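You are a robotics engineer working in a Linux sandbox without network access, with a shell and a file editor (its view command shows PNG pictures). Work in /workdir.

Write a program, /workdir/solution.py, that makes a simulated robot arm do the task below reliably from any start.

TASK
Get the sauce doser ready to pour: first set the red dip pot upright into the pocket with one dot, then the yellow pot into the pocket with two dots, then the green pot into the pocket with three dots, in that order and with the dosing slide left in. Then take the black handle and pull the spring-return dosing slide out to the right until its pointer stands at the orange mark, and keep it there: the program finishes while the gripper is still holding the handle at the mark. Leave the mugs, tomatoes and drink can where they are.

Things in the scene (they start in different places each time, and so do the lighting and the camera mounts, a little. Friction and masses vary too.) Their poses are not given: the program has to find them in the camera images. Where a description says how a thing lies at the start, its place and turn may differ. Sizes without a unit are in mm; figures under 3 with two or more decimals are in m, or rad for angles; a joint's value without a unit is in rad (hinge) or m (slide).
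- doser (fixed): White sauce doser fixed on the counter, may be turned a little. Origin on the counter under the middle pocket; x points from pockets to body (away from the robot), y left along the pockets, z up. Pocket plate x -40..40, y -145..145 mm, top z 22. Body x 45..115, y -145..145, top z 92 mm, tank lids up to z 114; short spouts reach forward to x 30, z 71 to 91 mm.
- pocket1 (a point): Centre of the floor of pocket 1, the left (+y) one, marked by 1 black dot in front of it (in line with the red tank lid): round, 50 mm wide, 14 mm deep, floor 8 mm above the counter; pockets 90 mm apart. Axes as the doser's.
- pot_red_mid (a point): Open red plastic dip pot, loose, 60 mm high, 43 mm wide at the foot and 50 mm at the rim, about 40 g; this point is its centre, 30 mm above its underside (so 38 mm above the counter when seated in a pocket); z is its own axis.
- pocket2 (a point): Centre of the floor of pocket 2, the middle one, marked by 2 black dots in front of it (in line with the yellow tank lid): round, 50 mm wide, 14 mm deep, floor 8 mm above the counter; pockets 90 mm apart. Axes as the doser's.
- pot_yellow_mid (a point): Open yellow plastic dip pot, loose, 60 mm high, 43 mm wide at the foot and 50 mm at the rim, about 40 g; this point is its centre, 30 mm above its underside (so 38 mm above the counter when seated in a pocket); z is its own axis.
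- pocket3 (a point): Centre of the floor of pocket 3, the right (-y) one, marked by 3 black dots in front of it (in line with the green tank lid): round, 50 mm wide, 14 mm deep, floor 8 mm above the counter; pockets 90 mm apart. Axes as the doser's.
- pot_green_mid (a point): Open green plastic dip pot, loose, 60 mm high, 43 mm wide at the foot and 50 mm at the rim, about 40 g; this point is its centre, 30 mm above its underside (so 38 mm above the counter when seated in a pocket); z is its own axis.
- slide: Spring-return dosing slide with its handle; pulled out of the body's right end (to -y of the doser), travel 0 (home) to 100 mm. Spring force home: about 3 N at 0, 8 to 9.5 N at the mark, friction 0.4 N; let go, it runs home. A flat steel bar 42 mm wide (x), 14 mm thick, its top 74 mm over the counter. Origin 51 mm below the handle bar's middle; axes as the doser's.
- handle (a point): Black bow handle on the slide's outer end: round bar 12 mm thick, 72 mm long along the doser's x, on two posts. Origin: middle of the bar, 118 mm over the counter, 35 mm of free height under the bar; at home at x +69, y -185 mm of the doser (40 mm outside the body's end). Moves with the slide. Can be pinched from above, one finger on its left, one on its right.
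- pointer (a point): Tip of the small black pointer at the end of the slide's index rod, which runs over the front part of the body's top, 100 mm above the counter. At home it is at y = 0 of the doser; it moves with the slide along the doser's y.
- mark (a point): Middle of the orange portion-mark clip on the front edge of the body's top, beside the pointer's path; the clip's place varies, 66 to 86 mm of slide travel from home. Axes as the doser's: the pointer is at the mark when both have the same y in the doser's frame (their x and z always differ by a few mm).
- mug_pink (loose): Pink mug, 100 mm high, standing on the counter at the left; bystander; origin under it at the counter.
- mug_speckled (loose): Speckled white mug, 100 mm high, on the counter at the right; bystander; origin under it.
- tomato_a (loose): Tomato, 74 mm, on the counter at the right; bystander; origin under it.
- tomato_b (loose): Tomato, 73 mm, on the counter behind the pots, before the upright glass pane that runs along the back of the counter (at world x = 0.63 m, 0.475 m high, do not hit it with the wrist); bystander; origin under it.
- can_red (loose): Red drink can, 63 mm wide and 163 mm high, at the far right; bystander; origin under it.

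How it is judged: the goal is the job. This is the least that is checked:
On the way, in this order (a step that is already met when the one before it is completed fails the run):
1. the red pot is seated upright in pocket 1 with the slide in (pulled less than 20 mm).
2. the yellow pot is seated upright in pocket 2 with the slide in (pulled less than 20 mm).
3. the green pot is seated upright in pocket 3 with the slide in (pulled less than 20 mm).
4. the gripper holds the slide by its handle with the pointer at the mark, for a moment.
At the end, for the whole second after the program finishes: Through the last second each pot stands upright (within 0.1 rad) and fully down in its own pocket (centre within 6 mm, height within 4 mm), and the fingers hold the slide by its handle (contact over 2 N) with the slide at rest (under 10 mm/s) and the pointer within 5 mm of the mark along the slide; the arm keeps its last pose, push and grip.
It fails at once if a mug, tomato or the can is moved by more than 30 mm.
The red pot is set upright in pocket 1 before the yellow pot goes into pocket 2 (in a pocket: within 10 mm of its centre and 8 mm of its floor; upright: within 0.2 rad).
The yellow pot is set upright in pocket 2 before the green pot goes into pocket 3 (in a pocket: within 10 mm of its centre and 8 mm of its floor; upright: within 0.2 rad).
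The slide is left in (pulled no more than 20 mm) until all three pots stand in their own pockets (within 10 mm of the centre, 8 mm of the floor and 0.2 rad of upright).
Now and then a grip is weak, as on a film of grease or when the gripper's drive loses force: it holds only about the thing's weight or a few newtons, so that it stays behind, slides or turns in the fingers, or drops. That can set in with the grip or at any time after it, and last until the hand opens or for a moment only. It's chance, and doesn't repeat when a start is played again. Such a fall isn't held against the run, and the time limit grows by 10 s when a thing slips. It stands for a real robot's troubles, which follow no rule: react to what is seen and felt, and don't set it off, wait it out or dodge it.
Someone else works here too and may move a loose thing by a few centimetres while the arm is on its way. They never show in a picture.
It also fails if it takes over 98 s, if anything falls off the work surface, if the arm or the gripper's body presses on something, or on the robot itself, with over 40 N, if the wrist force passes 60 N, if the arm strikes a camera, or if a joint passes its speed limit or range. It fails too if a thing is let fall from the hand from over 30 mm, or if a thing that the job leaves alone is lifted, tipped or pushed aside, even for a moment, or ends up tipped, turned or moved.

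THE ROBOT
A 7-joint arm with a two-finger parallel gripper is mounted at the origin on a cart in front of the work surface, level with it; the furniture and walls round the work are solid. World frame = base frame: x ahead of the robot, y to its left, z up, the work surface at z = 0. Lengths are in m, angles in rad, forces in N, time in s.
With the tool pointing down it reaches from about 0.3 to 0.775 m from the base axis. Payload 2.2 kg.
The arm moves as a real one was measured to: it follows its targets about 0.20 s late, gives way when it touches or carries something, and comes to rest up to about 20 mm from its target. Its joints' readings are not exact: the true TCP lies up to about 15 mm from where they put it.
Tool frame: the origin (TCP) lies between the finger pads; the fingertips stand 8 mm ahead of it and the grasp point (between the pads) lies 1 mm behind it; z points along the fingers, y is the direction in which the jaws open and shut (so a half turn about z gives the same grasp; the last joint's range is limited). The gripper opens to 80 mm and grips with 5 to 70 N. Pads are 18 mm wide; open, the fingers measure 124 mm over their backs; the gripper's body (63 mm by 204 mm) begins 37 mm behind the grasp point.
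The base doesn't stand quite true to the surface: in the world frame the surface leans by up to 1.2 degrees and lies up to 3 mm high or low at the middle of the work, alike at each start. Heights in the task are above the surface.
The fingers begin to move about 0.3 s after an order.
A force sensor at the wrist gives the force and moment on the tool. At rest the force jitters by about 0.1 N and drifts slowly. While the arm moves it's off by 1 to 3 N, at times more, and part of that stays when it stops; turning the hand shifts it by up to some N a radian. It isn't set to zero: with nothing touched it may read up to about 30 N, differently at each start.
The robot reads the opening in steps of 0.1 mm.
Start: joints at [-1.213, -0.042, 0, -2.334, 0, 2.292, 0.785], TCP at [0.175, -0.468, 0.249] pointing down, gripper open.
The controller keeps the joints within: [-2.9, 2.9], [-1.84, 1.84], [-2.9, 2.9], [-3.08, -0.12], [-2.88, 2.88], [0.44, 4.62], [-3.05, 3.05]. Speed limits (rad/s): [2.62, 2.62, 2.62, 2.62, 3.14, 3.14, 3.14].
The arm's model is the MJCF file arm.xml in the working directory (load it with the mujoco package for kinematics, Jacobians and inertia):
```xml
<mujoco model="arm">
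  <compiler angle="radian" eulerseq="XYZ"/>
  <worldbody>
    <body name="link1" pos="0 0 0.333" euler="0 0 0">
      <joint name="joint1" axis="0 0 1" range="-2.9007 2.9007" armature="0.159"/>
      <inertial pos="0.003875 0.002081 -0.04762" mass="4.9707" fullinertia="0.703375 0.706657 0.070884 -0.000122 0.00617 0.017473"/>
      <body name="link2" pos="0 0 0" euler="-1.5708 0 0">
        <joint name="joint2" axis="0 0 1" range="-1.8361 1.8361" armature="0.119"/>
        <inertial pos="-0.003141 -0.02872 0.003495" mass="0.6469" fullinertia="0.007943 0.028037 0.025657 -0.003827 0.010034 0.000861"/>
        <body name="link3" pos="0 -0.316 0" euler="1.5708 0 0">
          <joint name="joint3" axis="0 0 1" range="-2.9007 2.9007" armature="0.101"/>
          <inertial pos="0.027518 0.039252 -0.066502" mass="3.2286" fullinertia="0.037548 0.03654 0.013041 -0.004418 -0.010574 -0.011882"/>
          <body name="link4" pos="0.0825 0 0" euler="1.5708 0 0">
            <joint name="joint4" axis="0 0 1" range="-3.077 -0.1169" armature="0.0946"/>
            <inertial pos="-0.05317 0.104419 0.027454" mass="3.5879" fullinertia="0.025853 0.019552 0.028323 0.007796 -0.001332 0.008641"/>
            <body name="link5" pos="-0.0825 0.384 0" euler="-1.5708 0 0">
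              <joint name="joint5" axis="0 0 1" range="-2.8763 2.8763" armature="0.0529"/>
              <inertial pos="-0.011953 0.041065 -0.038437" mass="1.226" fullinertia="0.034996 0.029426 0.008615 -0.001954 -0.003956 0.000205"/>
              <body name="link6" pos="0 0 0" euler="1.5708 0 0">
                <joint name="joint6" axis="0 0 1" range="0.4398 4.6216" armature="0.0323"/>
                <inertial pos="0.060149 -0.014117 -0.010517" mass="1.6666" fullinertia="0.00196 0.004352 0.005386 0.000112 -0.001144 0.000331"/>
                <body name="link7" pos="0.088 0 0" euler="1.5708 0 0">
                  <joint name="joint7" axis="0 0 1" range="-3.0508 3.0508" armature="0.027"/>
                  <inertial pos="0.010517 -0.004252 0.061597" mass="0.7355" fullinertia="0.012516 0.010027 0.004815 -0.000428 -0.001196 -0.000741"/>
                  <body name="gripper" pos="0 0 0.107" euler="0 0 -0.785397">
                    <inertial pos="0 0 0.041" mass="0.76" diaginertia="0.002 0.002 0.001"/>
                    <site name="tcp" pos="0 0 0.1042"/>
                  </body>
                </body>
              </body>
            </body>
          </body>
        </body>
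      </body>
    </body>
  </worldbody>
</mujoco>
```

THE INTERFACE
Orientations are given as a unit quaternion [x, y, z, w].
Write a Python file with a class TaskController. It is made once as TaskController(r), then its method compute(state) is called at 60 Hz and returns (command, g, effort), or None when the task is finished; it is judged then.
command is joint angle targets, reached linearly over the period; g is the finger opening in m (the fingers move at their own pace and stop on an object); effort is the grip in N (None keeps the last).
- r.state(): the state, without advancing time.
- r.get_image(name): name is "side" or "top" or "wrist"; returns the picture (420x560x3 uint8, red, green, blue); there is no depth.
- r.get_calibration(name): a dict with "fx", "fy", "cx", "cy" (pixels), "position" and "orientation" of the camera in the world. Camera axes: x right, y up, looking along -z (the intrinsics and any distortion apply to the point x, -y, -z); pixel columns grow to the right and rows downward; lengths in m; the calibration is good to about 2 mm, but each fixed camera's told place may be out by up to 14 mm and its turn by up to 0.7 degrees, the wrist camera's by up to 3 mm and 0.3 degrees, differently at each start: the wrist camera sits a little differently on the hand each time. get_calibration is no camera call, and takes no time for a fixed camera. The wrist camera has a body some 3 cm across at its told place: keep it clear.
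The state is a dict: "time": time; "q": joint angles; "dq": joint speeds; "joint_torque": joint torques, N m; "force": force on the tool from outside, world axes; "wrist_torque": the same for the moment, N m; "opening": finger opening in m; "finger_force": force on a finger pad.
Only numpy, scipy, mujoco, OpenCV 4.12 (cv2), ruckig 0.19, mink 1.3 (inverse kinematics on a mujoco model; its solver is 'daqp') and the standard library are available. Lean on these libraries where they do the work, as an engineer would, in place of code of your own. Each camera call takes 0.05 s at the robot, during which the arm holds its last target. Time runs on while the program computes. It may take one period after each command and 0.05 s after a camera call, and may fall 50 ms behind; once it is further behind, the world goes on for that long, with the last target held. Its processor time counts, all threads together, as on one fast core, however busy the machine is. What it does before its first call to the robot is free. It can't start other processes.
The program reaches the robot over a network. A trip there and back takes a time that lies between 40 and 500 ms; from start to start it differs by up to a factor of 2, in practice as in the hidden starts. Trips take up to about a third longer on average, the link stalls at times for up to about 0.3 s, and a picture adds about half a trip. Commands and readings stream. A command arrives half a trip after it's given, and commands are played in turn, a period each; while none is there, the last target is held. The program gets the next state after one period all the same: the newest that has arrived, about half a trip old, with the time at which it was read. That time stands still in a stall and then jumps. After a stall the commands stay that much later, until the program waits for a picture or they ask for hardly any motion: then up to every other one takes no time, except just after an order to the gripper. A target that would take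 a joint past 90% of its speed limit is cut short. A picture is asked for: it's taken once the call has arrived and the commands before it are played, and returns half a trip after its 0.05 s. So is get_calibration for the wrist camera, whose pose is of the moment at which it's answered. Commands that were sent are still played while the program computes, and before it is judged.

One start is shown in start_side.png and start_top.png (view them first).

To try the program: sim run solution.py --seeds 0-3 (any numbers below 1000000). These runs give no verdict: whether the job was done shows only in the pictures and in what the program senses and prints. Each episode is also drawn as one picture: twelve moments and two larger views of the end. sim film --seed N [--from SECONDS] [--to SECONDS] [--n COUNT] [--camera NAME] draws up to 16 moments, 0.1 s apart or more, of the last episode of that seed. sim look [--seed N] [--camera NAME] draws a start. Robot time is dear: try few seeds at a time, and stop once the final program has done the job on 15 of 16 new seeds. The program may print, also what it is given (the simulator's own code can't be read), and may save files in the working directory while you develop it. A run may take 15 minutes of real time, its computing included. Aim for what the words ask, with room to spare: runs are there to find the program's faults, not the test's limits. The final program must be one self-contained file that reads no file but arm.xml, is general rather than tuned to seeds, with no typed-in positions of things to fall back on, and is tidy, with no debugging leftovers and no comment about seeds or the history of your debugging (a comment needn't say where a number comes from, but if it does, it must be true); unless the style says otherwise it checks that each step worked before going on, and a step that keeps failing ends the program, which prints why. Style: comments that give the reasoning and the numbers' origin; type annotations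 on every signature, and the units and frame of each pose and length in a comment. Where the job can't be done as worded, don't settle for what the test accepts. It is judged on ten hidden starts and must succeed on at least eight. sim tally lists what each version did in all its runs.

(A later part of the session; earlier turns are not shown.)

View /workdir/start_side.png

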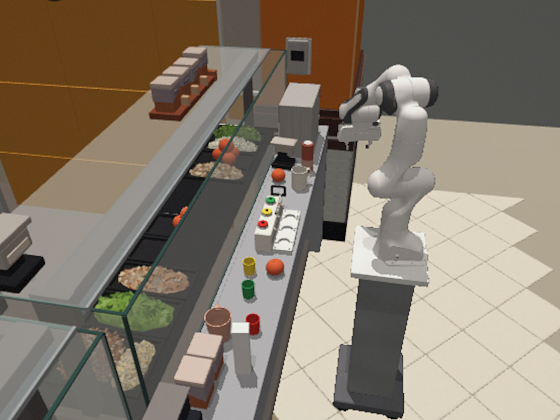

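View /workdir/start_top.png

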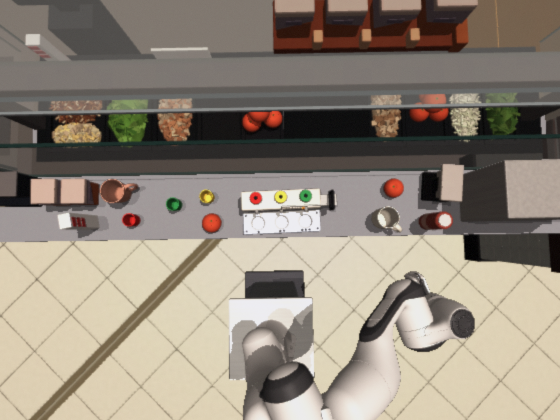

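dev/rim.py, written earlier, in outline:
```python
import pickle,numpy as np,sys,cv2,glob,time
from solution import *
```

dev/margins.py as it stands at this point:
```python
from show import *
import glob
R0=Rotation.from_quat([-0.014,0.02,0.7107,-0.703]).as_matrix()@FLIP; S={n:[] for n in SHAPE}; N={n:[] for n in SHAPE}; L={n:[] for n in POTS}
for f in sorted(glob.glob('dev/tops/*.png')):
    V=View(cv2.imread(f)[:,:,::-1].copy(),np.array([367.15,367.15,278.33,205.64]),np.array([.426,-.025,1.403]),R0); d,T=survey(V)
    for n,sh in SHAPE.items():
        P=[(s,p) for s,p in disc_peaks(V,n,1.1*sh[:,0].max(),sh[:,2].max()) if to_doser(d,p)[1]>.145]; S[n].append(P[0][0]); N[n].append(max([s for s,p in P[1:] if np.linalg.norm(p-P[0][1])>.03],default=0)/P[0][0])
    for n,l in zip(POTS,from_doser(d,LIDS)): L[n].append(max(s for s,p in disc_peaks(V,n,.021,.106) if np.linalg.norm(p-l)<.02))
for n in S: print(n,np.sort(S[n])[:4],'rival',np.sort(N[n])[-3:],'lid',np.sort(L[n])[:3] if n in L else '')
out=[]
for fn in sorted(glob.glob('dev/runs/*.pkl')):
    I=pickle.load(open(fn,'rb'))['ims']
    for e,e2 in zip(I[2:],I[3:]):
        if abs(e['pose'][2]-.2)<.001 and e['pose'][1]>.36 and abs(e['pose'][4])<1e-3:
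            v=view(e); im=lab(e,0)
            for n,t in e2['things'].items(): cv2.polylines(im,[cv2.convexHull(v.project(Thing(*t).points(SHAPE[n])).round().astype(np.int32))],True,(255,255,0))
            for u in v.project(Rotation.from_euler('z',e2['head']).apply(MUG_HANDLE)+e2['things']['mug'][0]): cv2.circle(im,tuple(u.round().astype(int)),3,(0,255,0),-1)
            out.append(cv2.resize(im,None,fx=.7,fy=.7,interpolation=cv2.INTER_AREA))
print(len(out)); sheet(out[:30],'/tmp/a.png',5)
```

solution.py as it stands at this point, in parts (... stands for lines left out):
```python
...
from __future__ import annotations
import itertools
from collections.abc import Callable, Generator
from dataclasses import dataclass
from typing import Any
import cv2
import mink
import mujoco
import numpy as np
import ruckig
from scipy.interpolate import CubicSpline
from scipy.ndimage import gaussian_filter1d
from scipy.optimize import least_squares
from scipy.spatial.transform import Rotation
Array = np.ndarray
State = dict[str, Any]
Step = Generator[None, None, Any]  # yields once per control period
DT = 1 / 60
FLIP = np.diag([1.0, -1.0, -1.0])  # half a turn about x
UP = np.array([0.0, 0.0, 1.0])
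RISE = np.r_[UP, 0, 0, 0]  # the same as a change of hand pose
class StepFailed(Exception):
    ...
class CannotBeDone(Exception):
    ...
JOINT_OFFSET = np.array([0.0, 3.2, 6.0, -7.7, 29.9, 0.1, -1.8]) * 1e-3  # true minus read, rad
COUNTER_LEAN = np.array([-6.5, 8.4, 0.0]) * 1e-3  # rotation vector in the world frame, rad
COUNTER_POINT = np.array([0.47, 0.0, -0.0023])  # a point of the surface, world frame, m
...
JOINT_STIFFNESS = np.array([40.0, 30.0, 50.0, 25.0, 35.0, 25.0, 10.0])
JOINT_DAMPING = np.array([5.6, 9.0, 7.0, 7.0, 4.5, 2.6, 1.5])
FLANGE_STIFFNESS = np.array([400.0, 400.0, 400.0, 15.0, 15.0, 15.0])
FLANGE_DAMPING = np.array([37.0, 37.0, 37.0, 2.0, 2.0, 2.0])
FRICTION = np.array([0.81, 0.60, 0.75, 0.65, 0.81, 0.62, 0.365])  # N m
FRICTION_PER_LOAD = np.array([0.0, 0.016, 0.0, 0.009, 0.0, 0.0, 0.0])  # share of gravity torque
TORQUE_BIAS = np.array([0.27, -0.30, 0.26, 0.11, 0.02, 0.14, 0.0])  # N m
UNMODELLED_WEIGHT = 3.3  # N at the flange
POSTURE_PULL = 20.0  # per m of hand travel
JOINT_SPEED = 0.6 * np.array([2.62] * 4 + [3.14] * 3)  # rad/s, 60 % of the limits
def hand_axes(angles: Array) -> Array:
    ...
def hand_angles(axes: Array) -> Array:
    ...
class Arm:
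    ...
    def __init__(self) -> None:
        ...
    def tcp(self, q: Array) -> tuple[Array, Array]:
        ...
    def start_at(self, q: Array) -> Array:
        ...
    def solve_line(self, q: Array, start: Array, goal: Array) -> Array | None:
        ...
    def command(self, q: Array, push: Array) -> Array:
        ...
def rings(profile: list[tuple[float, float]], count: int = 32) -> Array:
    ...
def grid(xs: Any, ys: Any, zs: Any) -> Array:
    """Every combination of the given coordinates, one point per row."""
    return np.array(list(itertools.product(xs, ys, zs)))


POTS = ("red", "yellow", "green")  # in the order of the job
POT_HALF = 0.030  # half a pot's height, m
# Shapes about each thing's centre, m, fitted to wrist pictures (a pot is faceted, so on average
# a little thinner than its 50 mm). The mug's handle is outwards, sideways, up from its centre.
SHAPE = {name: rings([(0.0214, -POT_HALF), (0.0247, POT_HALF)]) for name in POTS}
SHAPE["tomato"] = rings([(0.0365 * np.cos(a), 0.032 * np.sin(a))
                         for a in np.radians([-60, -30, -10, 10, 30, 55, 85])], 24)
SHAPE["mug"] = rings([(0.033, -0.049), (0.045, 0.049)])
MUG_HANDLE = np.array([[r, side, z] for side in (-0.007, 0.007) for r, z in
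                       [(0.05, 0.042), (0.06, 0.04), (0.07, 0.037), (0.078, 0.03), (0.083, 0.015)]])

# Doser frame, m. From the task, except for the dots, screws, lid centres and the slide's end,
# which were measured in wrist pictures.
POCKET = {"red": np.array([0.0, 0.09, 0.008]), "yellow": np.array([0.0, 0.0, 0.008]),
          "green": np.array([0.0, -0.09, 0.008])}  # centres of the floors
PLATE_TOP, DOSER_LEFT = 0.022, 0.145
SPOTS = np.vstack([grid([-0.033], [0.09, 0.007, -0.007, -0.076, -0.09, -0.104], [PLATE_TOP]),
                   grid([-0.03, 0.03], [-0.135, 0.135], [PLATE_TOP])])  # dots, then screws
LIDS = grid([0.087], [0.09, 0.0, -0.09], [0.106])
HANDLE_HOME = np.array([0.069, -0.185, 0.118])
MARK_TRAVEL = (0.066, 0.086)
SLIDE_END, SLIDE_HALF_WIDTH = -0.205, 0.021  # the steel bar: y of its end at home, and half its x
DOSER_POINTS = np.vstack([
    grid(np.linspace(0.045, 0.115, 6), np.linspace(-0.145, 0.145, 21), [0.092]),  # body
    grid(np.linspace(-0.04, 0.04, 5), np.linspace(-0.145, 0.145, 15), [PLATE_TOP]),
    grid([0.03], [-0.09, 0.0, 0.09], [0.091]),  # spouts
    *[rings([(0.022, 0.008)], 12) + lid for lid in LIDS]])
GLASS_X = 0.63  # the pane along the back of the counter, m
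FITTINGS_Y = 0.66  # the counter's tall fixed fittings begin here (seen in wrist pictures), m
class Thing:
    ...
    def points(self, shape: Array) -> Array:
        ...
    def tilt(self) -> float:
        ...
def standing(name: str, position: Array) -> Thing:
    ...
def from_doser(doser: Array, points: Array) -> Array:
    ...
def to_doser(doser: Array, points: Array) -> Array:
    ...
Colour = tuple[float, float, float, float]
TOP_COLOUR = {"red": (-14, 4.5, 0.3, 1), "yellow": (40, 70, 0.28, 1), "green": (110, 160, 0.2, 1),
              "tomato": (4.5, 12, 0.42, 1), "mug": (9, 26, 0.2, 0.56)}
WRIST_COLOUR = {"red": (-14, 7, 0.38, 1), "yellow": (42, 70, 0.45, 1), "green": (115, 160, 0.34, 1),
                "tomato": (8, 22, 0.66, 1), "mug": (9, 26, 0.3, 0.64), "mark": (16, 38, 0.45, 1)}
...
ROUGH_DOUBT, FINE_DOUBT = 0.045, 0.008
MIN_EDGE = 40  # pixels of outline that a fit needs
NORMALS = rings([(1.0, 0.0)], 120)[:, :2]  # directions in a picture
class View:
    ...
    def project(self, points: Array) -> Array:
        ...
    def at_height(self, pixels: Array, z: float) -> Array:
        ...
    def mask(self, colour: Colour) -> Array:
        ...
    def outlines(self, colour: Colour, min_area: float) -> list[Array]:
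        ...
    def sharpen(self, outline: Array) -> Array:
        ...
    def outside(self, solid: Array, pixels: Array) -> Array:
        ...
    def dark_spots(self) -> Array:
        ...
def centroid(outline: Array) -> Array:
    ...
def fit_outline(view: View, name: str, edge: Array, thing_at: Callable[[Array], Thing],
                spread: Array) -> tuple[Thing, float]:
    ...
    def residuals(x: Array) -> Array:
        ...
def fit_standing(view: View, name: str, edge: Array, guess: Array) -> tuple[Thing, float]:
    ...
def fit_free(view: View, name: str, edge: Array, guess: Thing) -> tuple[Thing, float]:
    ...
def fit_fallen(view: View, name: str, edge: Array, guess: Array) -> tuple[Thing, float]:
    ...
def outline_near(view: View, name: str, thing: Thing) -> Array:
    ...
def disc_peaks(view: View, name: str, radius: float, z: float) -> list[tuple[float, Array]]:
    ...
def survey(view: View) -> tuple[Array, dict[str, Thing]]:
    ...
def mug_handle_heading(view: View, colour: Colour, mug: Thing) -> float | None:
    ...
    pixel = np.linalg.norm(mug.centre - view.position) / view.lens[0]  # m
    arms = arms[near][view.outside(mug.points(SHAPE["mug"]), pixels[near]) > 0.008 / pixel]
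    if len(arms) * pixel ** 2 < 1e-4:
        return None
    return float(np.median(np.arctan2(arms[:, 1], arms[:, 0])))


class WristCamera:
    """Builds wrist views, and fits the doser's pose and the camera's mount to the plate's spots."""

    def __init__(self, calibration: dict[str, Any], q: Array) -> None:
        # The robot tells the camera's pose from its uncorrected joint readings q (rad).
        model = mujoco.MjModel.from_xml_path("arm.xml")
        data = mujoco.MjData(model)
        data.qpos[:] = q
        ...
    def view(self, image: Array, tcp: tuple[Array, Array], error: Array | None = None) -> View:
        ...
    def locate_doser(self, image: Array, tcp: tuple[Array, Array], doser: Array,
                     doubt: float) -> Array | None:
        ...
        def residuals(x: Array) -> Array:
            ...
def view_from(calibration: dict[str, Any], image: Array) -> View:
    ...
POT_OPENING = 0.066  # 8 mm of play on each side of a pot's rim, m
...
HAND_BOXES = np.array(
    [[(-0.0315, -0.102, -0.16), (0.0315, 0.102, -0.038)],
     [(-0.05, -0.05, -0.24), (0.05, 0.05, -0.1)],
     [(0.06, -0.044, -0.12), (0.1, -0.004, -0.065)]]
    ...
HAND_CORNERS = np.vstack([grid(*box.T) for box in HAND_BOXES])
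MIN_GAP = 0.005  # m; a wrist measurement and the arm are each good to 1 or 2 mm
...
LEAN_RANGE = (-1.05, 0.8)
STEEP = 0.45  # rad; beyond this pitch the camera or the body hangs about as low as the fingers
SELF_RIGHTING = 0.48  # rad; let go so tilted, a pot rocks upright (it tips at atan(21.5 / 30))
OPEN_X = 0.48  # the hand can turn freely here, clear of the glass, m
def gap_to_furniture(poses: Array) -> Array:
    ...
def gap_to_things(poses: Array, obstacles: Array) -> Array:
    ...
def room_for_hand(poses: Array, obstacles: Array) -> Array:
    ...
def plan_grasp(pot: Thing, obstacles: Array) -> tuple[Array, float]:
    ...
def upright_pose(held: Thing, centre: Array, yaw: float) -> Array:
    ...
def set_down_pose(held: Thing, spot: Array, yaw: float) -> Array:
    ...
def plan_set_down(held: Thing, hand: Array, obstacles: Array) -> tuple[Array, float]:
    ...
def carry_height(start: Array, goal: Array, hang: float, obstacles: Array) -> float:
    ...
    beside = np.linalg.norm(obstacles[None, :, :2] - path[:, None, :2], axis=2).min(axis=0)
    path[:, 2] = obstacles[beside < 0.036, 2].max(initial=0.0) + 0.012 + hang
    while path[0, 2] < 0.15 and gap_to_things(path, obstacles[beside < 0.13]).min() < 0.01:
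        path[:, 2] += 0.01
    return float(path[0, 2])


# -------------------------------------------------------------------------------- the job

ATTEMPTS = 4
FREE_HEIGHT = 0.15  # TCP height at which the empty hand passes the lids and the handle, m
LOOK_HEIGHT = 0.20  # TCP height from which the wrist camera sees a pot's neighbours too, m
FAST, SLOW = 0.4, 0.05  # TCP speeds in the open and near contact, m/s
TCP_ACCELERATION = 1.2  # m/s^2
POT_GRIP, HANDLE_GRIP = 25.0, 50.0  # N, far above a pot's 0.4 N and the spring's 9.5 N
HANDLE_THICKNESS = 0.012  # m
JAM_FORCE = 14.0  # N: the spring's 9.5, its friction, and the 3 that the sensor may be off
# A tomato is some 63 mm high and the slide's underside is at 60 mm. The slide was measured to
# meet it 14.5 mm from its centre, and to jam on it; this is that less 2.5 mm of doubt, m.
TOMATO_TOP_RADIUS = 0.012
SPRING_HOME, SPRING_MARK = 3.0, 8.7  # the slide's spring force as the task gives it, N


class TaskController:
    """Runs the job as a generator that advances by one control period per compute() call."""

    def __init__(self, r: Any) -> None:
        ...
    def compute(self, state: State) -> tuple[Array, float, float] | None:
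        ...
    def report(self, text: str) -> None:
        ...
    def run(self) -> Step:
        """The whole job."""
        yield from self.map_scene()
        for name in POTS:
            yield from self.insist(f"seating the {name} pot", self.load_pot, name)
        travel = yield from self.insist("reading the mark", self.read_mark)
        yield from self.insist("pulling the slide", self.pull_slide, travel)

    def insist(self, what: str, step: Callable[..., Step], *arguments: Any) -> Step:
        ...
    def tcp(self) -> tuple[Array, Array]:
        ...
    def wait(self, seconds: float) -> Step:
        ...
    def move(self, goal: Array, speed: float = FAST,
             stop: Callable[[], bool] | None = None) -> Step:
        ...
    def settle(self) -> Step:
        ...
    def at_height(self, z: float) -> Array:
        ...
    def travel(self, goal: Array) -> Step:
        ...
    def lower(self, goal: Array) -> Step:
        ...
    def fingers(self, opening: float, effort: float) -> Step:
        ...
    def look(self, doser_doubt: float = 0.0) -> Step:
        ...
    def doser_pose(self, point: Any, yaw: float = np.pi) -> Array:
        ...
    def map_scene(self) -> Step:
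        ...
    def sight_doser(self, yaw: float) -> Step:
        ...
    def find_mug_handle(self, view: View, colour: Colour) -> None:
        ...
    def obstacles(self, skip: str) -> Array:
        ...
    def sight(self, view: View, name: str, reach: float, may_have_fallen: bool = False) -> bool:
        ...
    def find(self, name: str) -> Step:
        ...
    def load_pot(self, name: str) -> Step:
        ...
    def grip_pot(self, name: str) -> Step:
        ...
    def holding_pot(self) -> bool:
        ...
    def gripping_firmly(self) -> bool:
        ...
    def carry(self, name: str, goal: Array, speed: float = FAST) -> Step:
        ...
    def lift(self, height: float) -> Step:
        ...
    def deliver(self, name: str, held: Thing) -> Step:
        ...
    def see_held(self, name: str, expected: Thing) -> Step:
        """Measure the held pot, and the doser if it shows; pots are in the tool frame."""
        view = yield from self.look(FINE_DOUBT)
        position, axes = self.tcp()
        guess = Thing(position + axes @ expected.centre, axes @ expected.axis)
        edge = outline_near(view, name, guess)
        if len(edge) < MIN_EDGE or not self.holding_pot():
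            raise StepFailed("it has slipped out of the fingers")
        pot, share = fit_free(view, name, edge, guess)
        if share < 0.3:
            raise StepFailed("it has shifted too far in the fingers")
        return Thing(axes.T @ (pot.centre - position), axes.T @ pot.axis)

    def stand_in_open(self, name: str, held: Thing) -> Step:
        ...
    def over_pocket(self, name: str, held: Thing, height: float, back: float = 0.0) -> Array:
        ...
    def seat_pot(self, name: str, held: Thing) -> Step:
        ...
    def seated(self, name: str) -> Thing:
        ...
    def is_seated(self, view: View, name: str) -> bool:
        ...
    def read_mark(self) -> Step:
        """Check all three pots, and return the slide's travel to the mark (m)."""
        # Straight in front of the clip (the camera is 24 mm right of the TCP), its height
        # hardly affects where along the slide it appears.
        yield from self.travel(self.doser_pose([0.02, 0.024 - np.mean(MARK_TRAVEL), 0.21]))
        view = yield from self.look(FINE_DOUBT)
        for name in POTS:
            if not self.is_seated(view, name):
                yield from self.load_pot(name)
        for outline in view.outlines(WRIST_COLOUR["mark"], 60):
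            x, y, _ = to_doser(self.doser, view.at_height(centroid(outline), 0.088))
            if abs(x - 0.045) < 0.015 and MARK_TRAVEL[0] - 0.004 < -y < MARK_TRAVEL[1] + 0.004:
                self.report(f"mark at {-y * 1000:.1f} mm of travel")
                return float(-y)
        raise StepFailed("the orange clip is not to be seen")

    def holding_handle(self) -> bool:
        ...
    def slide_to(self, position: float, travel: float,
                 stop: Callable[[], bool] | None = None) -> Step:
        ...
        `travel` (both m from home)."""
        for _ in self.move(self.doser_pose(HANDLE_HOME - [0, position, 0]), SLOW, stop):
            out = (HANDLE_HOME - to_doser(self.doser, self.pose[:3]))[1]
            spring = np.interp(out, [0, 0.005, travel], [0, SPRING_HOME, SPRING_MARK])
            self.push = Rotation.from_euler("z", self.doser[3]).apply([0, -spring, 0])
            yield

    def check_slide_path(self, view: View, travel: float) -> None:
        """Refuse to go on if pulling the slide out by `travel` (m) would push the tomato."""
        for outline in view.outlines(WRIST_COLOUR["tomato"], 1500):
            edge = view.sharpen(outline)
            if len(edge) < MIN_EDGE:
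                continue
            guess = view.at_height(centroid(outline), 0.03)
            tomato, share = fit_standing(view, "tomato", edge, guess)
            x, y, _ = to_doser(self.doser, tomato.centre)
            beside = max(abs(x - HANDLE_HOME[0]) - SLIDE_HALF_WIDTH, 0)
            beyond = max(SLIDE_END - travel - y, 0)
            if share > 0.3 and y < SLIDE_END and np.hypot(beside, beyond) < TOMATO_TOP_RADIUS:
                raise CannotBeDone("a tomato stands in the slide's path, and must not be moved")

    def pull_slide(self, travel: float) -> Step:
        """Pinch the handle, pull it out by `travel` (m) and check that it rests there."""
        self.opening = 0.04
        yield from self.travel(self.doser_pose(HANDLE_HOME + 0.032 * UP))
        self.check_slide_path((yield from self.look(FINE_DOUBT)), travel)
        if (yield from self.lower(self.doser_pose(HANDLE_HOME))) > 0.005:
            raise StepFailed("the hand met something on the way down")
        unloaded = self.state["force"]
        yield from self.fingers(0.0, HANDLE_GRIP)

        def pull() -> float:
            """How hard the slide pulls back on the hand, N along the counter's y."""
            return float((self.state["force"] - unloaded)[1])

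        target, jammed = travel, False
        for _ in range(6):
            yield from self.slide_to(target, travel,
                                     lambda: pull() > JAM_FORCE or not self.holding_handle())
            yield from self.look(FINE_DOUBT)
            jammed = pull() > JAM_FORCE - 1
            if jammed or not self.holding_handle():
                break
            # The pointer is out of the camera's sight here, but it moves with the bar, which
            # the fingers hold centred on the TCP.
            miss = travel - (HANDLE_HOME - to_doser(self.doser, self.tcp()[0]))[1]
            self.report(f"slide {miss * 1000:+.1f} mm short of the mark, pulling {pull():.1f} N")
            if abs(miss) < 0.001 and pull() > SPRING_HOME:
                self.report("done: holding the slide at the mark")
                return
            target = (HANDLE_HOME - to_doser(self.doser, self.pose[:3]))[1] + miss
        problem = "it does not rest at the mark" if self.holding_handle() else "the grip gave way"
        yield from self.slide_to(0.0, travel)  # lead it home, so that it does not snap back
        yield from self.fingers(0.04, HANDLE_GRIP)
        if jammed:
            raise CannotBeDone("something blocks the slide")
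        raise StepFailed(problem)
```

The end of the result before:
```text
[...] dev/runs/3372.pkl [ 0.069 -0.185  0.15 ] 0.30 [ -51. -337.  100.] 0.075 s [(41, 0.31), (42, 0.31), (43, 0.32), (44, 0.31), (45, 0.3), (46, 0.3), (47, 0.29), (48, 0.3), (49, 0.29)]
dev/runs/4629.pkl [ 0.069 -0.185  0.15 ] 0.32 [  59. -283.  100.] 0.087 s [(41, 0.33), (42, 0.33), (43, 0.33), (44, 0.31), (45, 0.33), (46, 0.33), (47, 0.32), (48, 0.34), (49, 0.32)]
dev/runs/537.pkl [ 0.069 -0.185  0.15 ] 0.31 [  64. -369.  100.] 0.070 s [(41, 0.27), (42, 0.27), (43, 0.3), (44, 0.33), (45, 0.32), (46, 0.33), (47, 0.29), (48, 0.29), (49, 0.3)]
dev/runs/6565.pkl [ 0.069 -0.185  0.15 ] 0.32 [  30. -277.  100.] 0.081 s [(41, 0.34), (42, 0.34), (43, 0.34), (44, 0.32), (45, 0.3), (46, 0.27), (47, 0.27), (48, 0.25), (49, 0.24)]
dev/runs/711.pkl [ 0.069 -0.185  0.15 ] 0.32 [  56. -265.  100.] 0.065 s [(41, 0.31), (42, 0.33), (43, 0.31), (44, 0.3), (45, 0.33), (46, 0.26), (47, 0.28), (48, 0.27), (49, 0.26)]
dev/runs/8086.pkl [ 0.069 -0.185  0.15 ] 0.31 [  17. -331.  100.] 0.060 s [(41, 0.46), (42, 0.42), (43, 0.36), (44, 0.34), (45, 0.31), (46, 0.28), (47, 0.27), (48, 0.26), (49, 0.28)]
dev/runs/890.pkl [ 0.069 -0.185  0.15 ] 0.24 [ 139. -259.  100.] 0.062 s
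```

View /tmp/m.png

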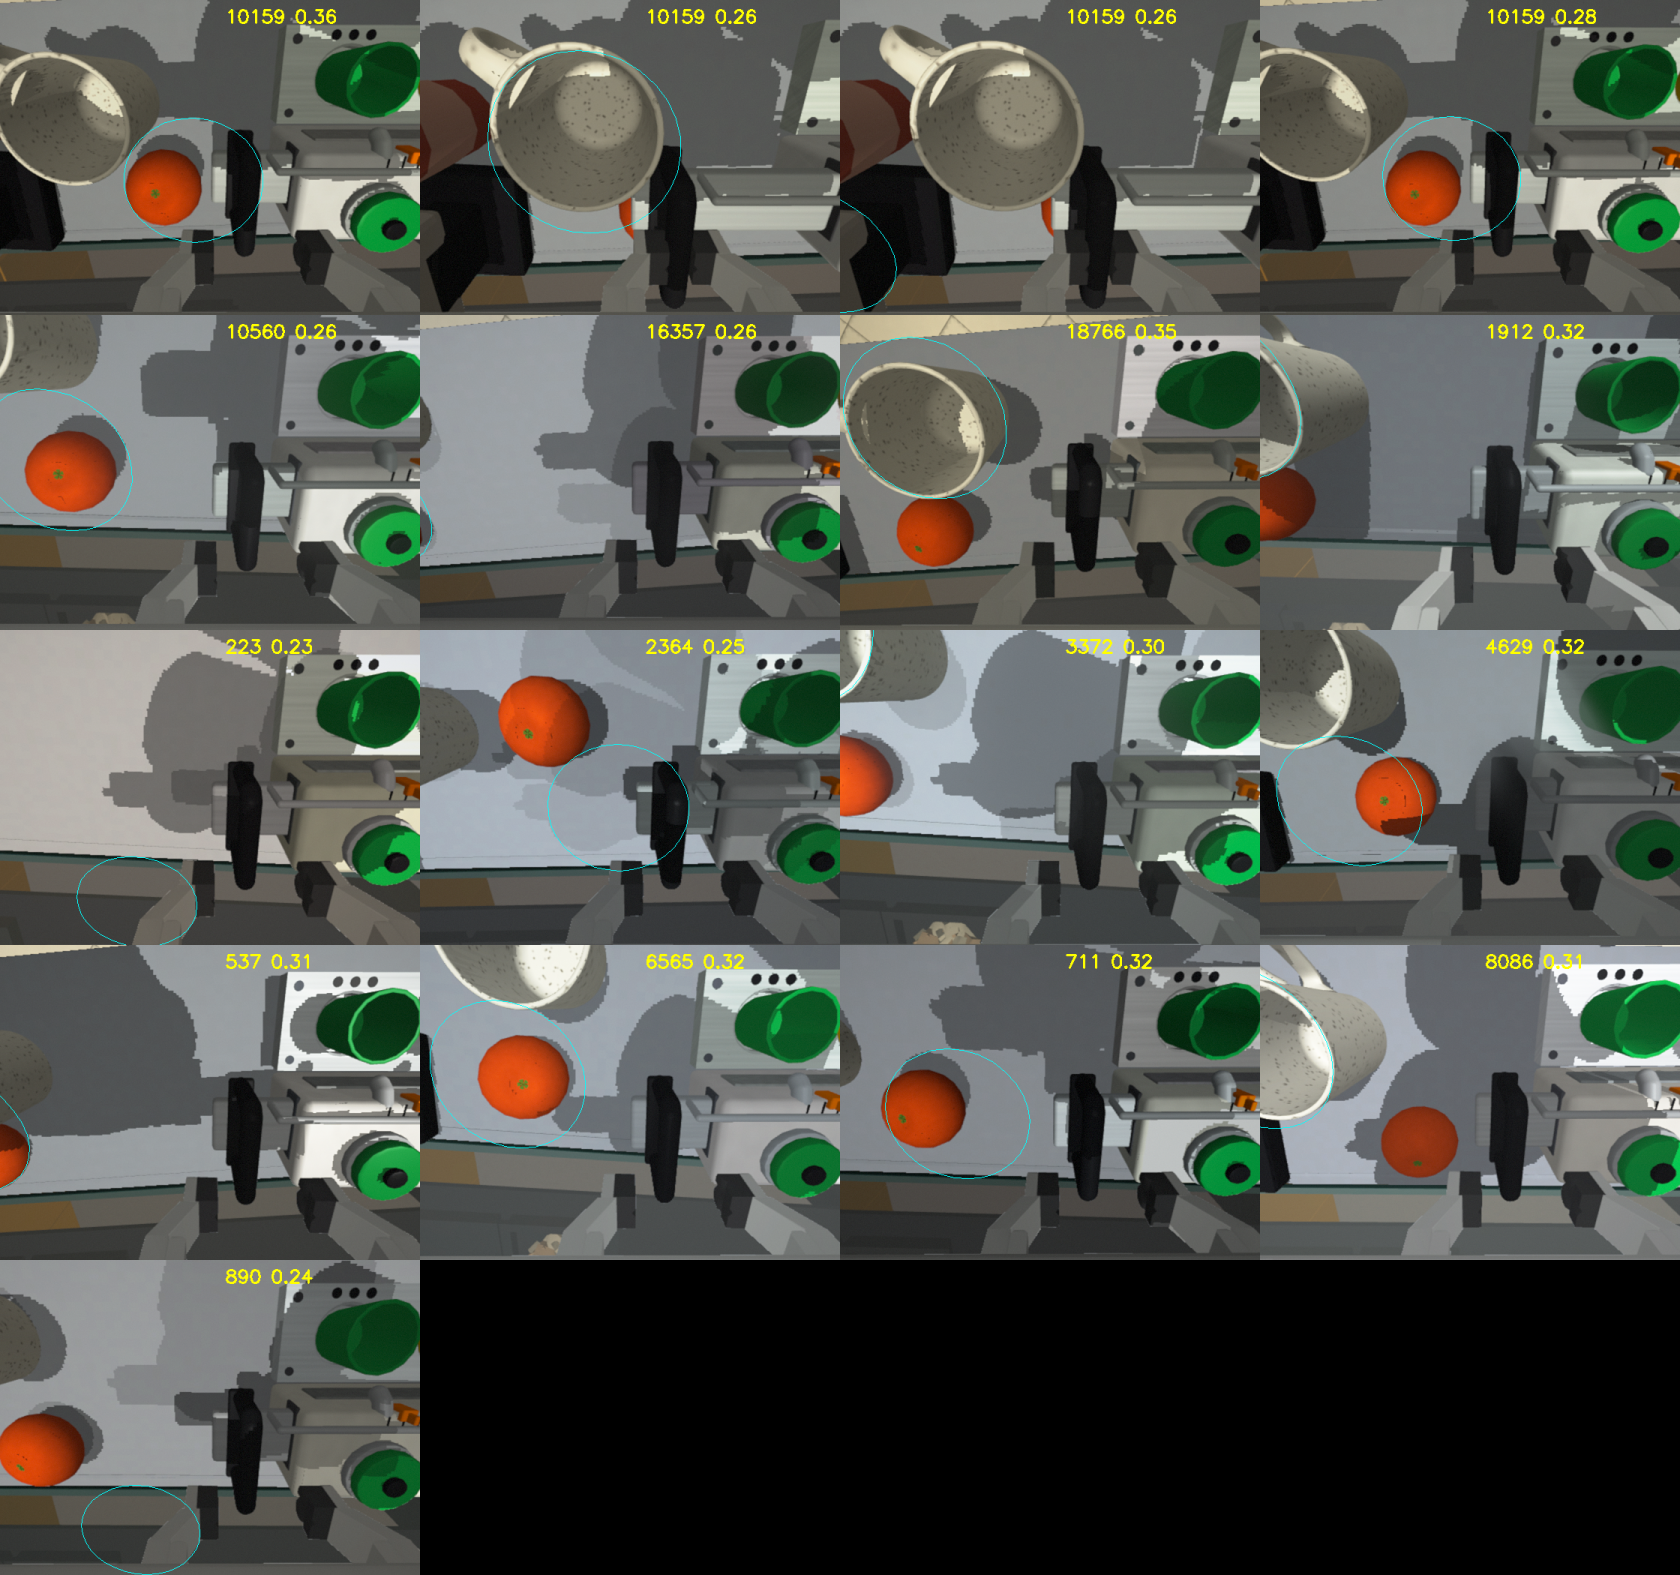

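```bash
cd /workdir && cat > dev/rim2.py <<'E'
from rim import *
for i in ('10159','18766'):
    d=pickle.load(open(f'dev/runs/{i}.pkl','rb'))
    for m in d['ims']:
        p=to_doser(m['doser'],m['pose'][:3])
        if p[1]>-.18: continue
        v=View(m['im'],m['lens'],m['pos'],m['axes'])
        for Z in (.096,.1):
            r=[(R,)+find_rim(v,m['doser'],R,Z)[:2] for R in np.arange(34,43,.5)]
            b=max(r,key=lambda x:x[1]); print(i,p.round(4),Z,b[0],(b[2]*1e3).round(),[round(x[1],2) for x in r])
E
PYTHONPATH=dev python dev/rim2.py; ls -lt --time-style=full-iso dev/runs | awk '{print $7,$9}'; grep -rl "id 18766" /tmp/bash_jobs.*/*/stdout | head -1 | xargs grep -B4 -A18 "id 18766"
```

```text
 
08:38:27.321392954 10159.pkl
08:24:40.057392954 223.pkl
08:19:03.045392954 6627.pkl
08:18:47.261392954 2189.pkl
08:17:38.785392954 3362.pkl
08:16:57.393392954 7394.pkl
08:12:19.573392954 6565.pkl
08:12:17.813392954 8086.pkl
08:12:17.621392954 4629.pkl
08:07:36.945392954 2364.pkl
08:07:23.349392954 18766.pkl
08:07:13.621392954 890.pkl
08:07:06.057392954 1912.pkl
08:05:46.889392954 3372.pkl
08:05:44.217392954 10560.pkl
08:05:40.313392954 711.pkl
08:02:34.721392954 537.pkl
08:02:04.137392954 16357.pkl
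07:47:05.389392954 7225.pkl
Traceback (most recent call last):
  File "/workdir/dev/rim2.py", line 1, in <module>
    from rim import *
  File "/workdir/dev/rim.py", line 1, in <module>
    import pickle,numpy as np,sys,cv2,glob,time
ModuleNotFoundError: No module named 'cv2'
```

```bash
cd /workdir && python dev/rim2.py
```

```text
10159 [ 0.0691 -0.185   0.15  ] 0.096 39.0 [  25. -293.   96.] [0.48, 0.47, 0.49, 0.5, 0.5, 0.52, 0.67, 0.66, 0.7, 0.73, 0.73, 0.69, 0.66, 0.66, 0.64, 0.42, 0.41, 0.37]
10159 [ 0.0691 -0.185   0.15  ] 0.1 37.5 [  22. -291.  100.] [0.51, 0.49, 0.51, 0.57, 0.66, 0.66, 0.73, 0.74, 0.74, 0.67, 0.67, 0.64, 0.56, 0.42, 0.41, 0.35, 0.33, 0.31]
10159 [ 0.069  -0.2589  0.118 ] 0.096 38.0 [  21. -303.   96.] [0.44, 0.46, 0.48, 0.5, 0.57, 0.62, 0.75, 0.84, 0.85, 0.78, 0.82, 0.77, 0.73, 0.75, 0.74, 0.55, 0.38, 0.36]
10159 [ 0.069  -0.2589  0.118 ] 0.1 36.0 [  20. -302.  100.] [0.51, 0.55, 0.64, 0.7, 0.83, 0.82, 0.79, 0.81, 0.81, 0.73, 0.74, 0.71, 0.54, 0.37, 0.36, 0.32, 0.3, 0.29]
10159 [ 0.069  -0.2613  0.118 ] 0.096 38.0 [  20. -305.   96.] [0.44, 0.45, 0.5, 0.53, 0.56, 0.63, 0.73, 0.8, 0.84, 0.79, 0.8, 0.81, 0.74, 0.74, 0.72, 0.53, 0.37, 0.36]
10159 [ 0.069  -0.2613  0.118 ] 0.1 36.5 [  19. -304.  100.] [0.52, 0.55, 0.63, 0.72, 0.84, 0.86, 0.8, 0.82, 0.81, 0.74, 0.76, 0.72, 0.55, 0.37, 0.36, 0.34, 0.34, 0.31]
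10159 [ 0.069 -0.185  0.15 ] 0.096 38.5 [  19. -304.   96.] [0.43, 0.41, 0.43, 0.44, 0.45, 0.47, 0.52, 0.56, 0.6, 0.62, 0.6, 0.58, 0.59, 0.58, 0.54, 0.46, 0.4, 0.36]
10159 [ 0.069 -0.185  0.15 ] 0.1 37.5 [  19. -301.  100.] [0.42, 0.44, 0.45, 0.48, 0.51, 0.58, 0.61, 0.62, 0.61, 0.61, 0.61, 0.59, 0.54, 0.44, 0.4, 0.35, 0.32, 0.31]
18766 [ 0.0689 -0.1851  0.15  ] 0.096 38.5 [  23. -283.   96.] [0.46, 0.47, 0.48, 0.5, 0.52, 0.67, 0.8, 0.83, 0.84, 0.87, 0.87, 0.81, 0.82, 0.77, 0.65, 0.47, 0.42, 0.4]
18766 [ 0.0689 -0.1851  0.15  ] 0.1 37.5 [  21. -282.  100.] [0.49, 0.51, 0.51, 0.68, 0.82, 0.83, 0.86, 0.87, 0.86, 0.82, 0.81, 0.76, 0.56, 0.45, 0.41, 0.38, 0.36, 0.35]
18766 [ 0.069  -0.2685  0.118 ] 0.096 37.5 [  17. -311.   96.] [0.47, 0.51, 0.53, 0.54, 0.57, 0.6, 0.84, 0.92, 0.92, 0.86, 0.86, 0.85, 0.8, 0.82, 0.72, 0.52, 0.54, 0.51]
18766 [ 0.069  -0.2685  0.118 ] 0.1 36.5 [  16. -310.  100.] [0.54, 0.56, 0.58, 0.81, 0.92, 0.93, 0.86, 0.89, 0.87, 0.82, 0.83, 0.7, 0.51, 0.54, 0.51, 0.44, 0.4, 0.37]
18766 [ 0.069 -0.272  0.118] 0.096 37.5 [  17. -313.   96.] [0.49, 0.51, 0.52, 0.53, 0.55, 0.6, 0.84, 0.92, 0.89, 0.88, 0.86, 0.86, 0.81, 0.8, 0.73, 0.55, 0.52, 0.49]
18766 [ 0.069 -0.272  0.118] 0.1 36.0 [  16. -312.  100.] [0.53, 0.56, 0.59, 0.79, 0.9, 0.9, 0.88, 0.89, 0.85, 0.82, 0.8, 0.71, 0.54, 0.54, 0.47, 0.43, 0.4, 0.36]
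```

```bash
cd /workdir && cp solution.py dev/v12.py && python - <<'E'
s=open('solution.py').read()
def rep(a,b):
    global s
    assert s.count(a)==1,a
    s=s.replace(a,b)
rep('''# Doser frame, m. From the task, except for the dots, screws, lid centres and the slide's end,
# which were measured in wrist pictures.''','''RIM_RADIUS, RIM_HEIGHT = 0.0375, 0.1  # the speckled mug's, to the middle of its wall, m

# Doser frame, m. From the task, except for the dots, screws, lid centres, the slide's end and
# the handle's foot, which were measured in wrist pictures.''')
rep('''(0.083, 0.015)]])

RIM''','''(0.083, 0.015)]])
RIM''')
rep('''SLIDE_END, SLIDE_HALF_WIDTH = -0.205, 0.021  # the steel bar: y of its end at home, and half its x
''','''SLIDE_BAR, HANDLE_FOOT = (0.021, -0.205), (0.036, -0.195)  # half width in x, y of the end at home
''')
rep('''class WristCamera:
''','''def find_rim(view: View, doser: Array) -> Array | None:
    """Centre (m, doser frame) of the speckled mug's rim, if most of it shows near the slide.

    This mug has the counter's colour. So the picture is redrawn as a map of the rim's plane,
    1 mm to a cell, and searched for a circle of the rim's size with edges running along it.
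    """
    origin, size = np.array([-0.06, -0.39, RIM_HEIGHT]), (240, 220)
    cells = grid([0, size[0]], [0, size[1]], [0]).astype(np.float32)
    pixels = view.project(from_doser(doser, origin + cells / 1000)).astype(np.float32)
    plan = cv2.warpPerspective(np.log(view.image.mean(axis=2, dtype=np.float32) + 10),
                               cv2.getPerspectiveTransform(pixels, cells[:, :2].copy()), size,
                               borderMode=cv2.BORDER_REPLICATE)
    slope = cv2.Sobel(plan, -1, 1, 0) + 1j * cv2.Sobel(plan, -1, 0, 1)
    # Squaring doubles the angle, so that dark to light counts the same as light to dark.
    edges = slope ** 2 / (np.abs(slope) ** 2 + 0.1)
    v, u = np.mgrid[-40:41, -40:41]
    ring = (np.abs(np.hypot(u, v) - 1000 * RIM_RADIUS) < 0.75) * np.exp(2j * np.arctan2(v, u))
    score = sum(cv2.filter2D(part(edges), -1, part(ring), borderType=cv2.BORDER_CONSTANT)
                for part in (np.real, np.imag)) / np.abs(ring).sum()
    _, share, _, cell = cv2.minMaxLoc(score)
    return origin + np.r_[cell, 0] / 1000 if share > 0.6 else None


class WristCamera:
''')
rep('''# -------------------------------------------------------------------------------- the job
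''','''def gap_to_slide(point: Array, part: tuple[float, float], travel: float) -> float:
    """Level distance (m) from a doser-frame point to the track of a part of the slide, given as
    (half width, y of its end at home), when that is pulled out by `travel` (all m)."""
    half_width, end = part
    return float(np.hypot(max(abs(point[0] - HANDLE_HOME[0]) - half_width, 0),
                          max(end - travel - point[1], 0)))


# -------------------------------------------------------------------------------- the job
''')
rep('''# A tomato is some 63 mm high and the slide's underside is at 60 mm. The slide was measured to
# meet it 14.5 mm from its centre, and to jam on it; this is that less 2.5 mm of doubt, m.
TOMATO_TOP_RADIUS = 0.012
''','''# How near to a bystander's centre the slide may pass, m. Its underside, at 60 mm, only just
# meets a tomato's crown: measured, it passes 10 mm beside the centre but jams head on. It
# meets the mug at 37 mm, and pushes it too lightly to be felt. Both are less 1 mm of doubt.
TOMATO_ROOM, MUG_ROOM = 0.009, 0.036
''')
a=s.index('    def check_slide_path('); b=s.index('    def pull_slide(')
s=s[:a]+'''    def check_slide_path(self, travel: float) -> Step:
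        """Refuse to go on if pulling the slide out by `travel` (m) would push a bystander."""
        yield from self.travel(self.doser_pose(HANDLE_HOME + [0, -travel / 2, 0.032]))
        view = yield from self.look()
        rim = find_rim(view, self.doser)
        if rim is not None and min(gap_to_slide(rim, part, travel)
                                   for part in (SLIDE_BAR, HANDLE_FOOT)) < MUG_ROOM:
            raise CannotBeDone("a mug stands in the slide's path, and must not be moved")
        for outline in view.outlines(WRIST_COLOUR["tomato"], 1500):
            edge = view.sharpen(outline)
            if len(edge) < MIN_EDGE:
                continue
            guess = view.at_height(centroid(outline), 0.03)
            tomato, share = fit_standing(view, "tomato", edge, guess)
            centre = to_doser(self.doser, tomato.centre)
            if (share > 0.3 and centre[1] < HANDLE_HOME[1]
                    and gap_to_slide(centre, SLIDE_BAR, travel) < TOMATO_ROOM):
                raise CannotBeDone("a tomato stands in the slide's path, and must not be moved")

'''+s[b:]
rep('''        self.check_slide_path((yield from self.look(FINE_DOUBT)), travel)
''','''        yield from self.look(FINE_DOUBT)
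''')
rep('''        yield from self.insist("pulling the slide"''','''        yield from self.check_slide_path(travel)
        yield from self.insist("pulling the slide"''')
open('solution.py','w').write(s)
E
awk 'length>100' solution.py
cat > dev/rim3.py <<'E'
import pickle,numpy as np,sys,cv2,glob,time
sys.path.insert(0,'.')
import solution as S
src=open('solution.py').read().replace("return origin + np.r_[cell, 0] / 1000 if share > 0.6 else None","return share,origin + np.r_[cell, 0] / 1000")
import types; M=types.ModuleType('M'); sys.modules['M']=M; exec(src,M.__dict__)
gap=lambda c,t:min(S.gap_to_slide(c,p,t) for p in (S.SLIDE_BAR,S.HANDLE_FOOT))*1e3
ref=None
for f in sorted(glob.glob('dev/runs/*.pkl')):
    d=pickle.load(open(f,'rb'))
    L=[m for m in d['ims'] if S.to_doser(m['doser'],m['pose'][:3])[1]<-.18]
    if not L: continue
    tr=max(-.185-S.to_doser(m['doser'],m['tcp'][0])[1] for m in L); r=[]
    for m in L:
        sh,c=M.find_rim(S.View(m['im'],m['lens'],m['pos'],m['axes']),m['doser']); r.append('%.2f (%d,%d) gap %.0f'%(sh,round(c[0]*1e3),round(c[1]*1e3),gap(c,tr)))
        if '10159' in f and m['pose'][2]<.13: ref=m
    print(f[9:-4],'%.0f'%(tr*1e3),r)
Rz=S.Rotation.from_euler('z',-ref['doser'][3]).as_matrix(); pos=S.to_doser(ref['doser'],ref['pos'])
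for s,t in zip(range(1000,1016),[82.2,82.3,75.2,71.7,69.1,66.6,79.5,68,69.1,0,70.9,78.3,72.7,81.2,0,83.3]):
    if not t: continue
    im=cv2.resize(cv2.imread(sorted(glob.glob(f'pics/film_*_{s}.png'))[0])[675:1125,:600,::-1],(560,420),interpolation=cv2.INTER_AREA)
    sh,c=M.find_rim(S.View(im,ref['lens'],pos+[0,.0735-t/1e3,0],Rz@ref['axes']),np.zeros(4)); print(s,'%.2f'%sh,(c*1e3).round(),'gap %.0f'%gap(c,t/1e3))
E
python dev/rim3.py
```

```text
10159 74 ['0.73 (22,-291) gap 25', '0.80 (19,-300) gap 34', '0.81 (18,-302) gap 37', '0.62 (19,-301) gap 35']
10560 66 ['0.34 (49,-227) gap 0', '0.34 (37,-331) gap 61']
16357 78 ['0.28 (83,-377) gap 94', '0.25 (73,-317) gap 34', '0.26 (73,-319) gap 36']
18766 83 ['0.86 (21,-282) gap 13', '0.88 (18,-310) gap 36', '0.88 (15,-311) gap 38']
1912 77 ['0.48 (8,-336) gap 68', '0.71 (6,-336) gap 69', '0.73 (6,-336) gap 69']
223 80 ['0.22 (5,-203) gap 28', '0.26 (8,-276) gap 25', '0.23 (148,-311) gap 56', '0.26 (-19,-275) gap 52']
2364 77 ['0.27 (68,-307) gap 25', '0.34 (19,-390) gap 112', '0.36 (19,-390) gap 112']
3372 83 ['0.37 (24,-338) gap 55', '0.39 (-46,-333) gap 96', '0.44 (-46,-333) gap 96']
4629 60 ['0.37 (72,-363) gap 98', '0.56 (-18,-311) gap 75']
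537 71 ['0.36 (70,-364) gap 88', '0.26 (57,-280) gap 4', '0.26 (59,-305) gap 29']
6565 74 ['0.45 (-48,-263) gap 81', '0.32 (28,-307) gap 34', '0.32 (28,-308) gap 35']
711 84 ['0.31 (62,-277) gap 0', '0.38 (50,-324) gap 35', '0.39 (50,-326) gap 37']
8086 70 ['0.51 (18,-324) gap 57', '0.83 (17,-324) gap 58', '0.83 (17,-324) gap 58']
890 80 ['0.32 (60,-326) gap 41', '0.36 (53,-350) gap 65', '0.36 (53,-351) gap 66']
1000 0.25 [  13. -243.  100.] gap 20
1001 0.36 [  32. -344.  100.] gap 59
1002 0.28 [  44. -376.  100.] gap 96
1003 0.59 [  -9. -286.  100.] gap 46
1004 0.56 [ -32. -288.  100.] gap 69
1005 0.35 [  -8. -369.  100.] gap 112
1006 0.38 [ -12. -362.  100.] gap 98
1007 0.31 [   9. -201.  100.] gap 24
1008 0.31 [ -52. -370.  100.] gap 136
1010 0.31 [ -31. -361.  100.] gap 115
1011 0.77 [  25. -329.  100.] gap 51
1012 0.48 [ -24. -277.  100.] gap 58
1013 0.58 [ -12. -244.  100.] gap 45
1015 0.40 [  -5. -378.  100.] gap 104
```

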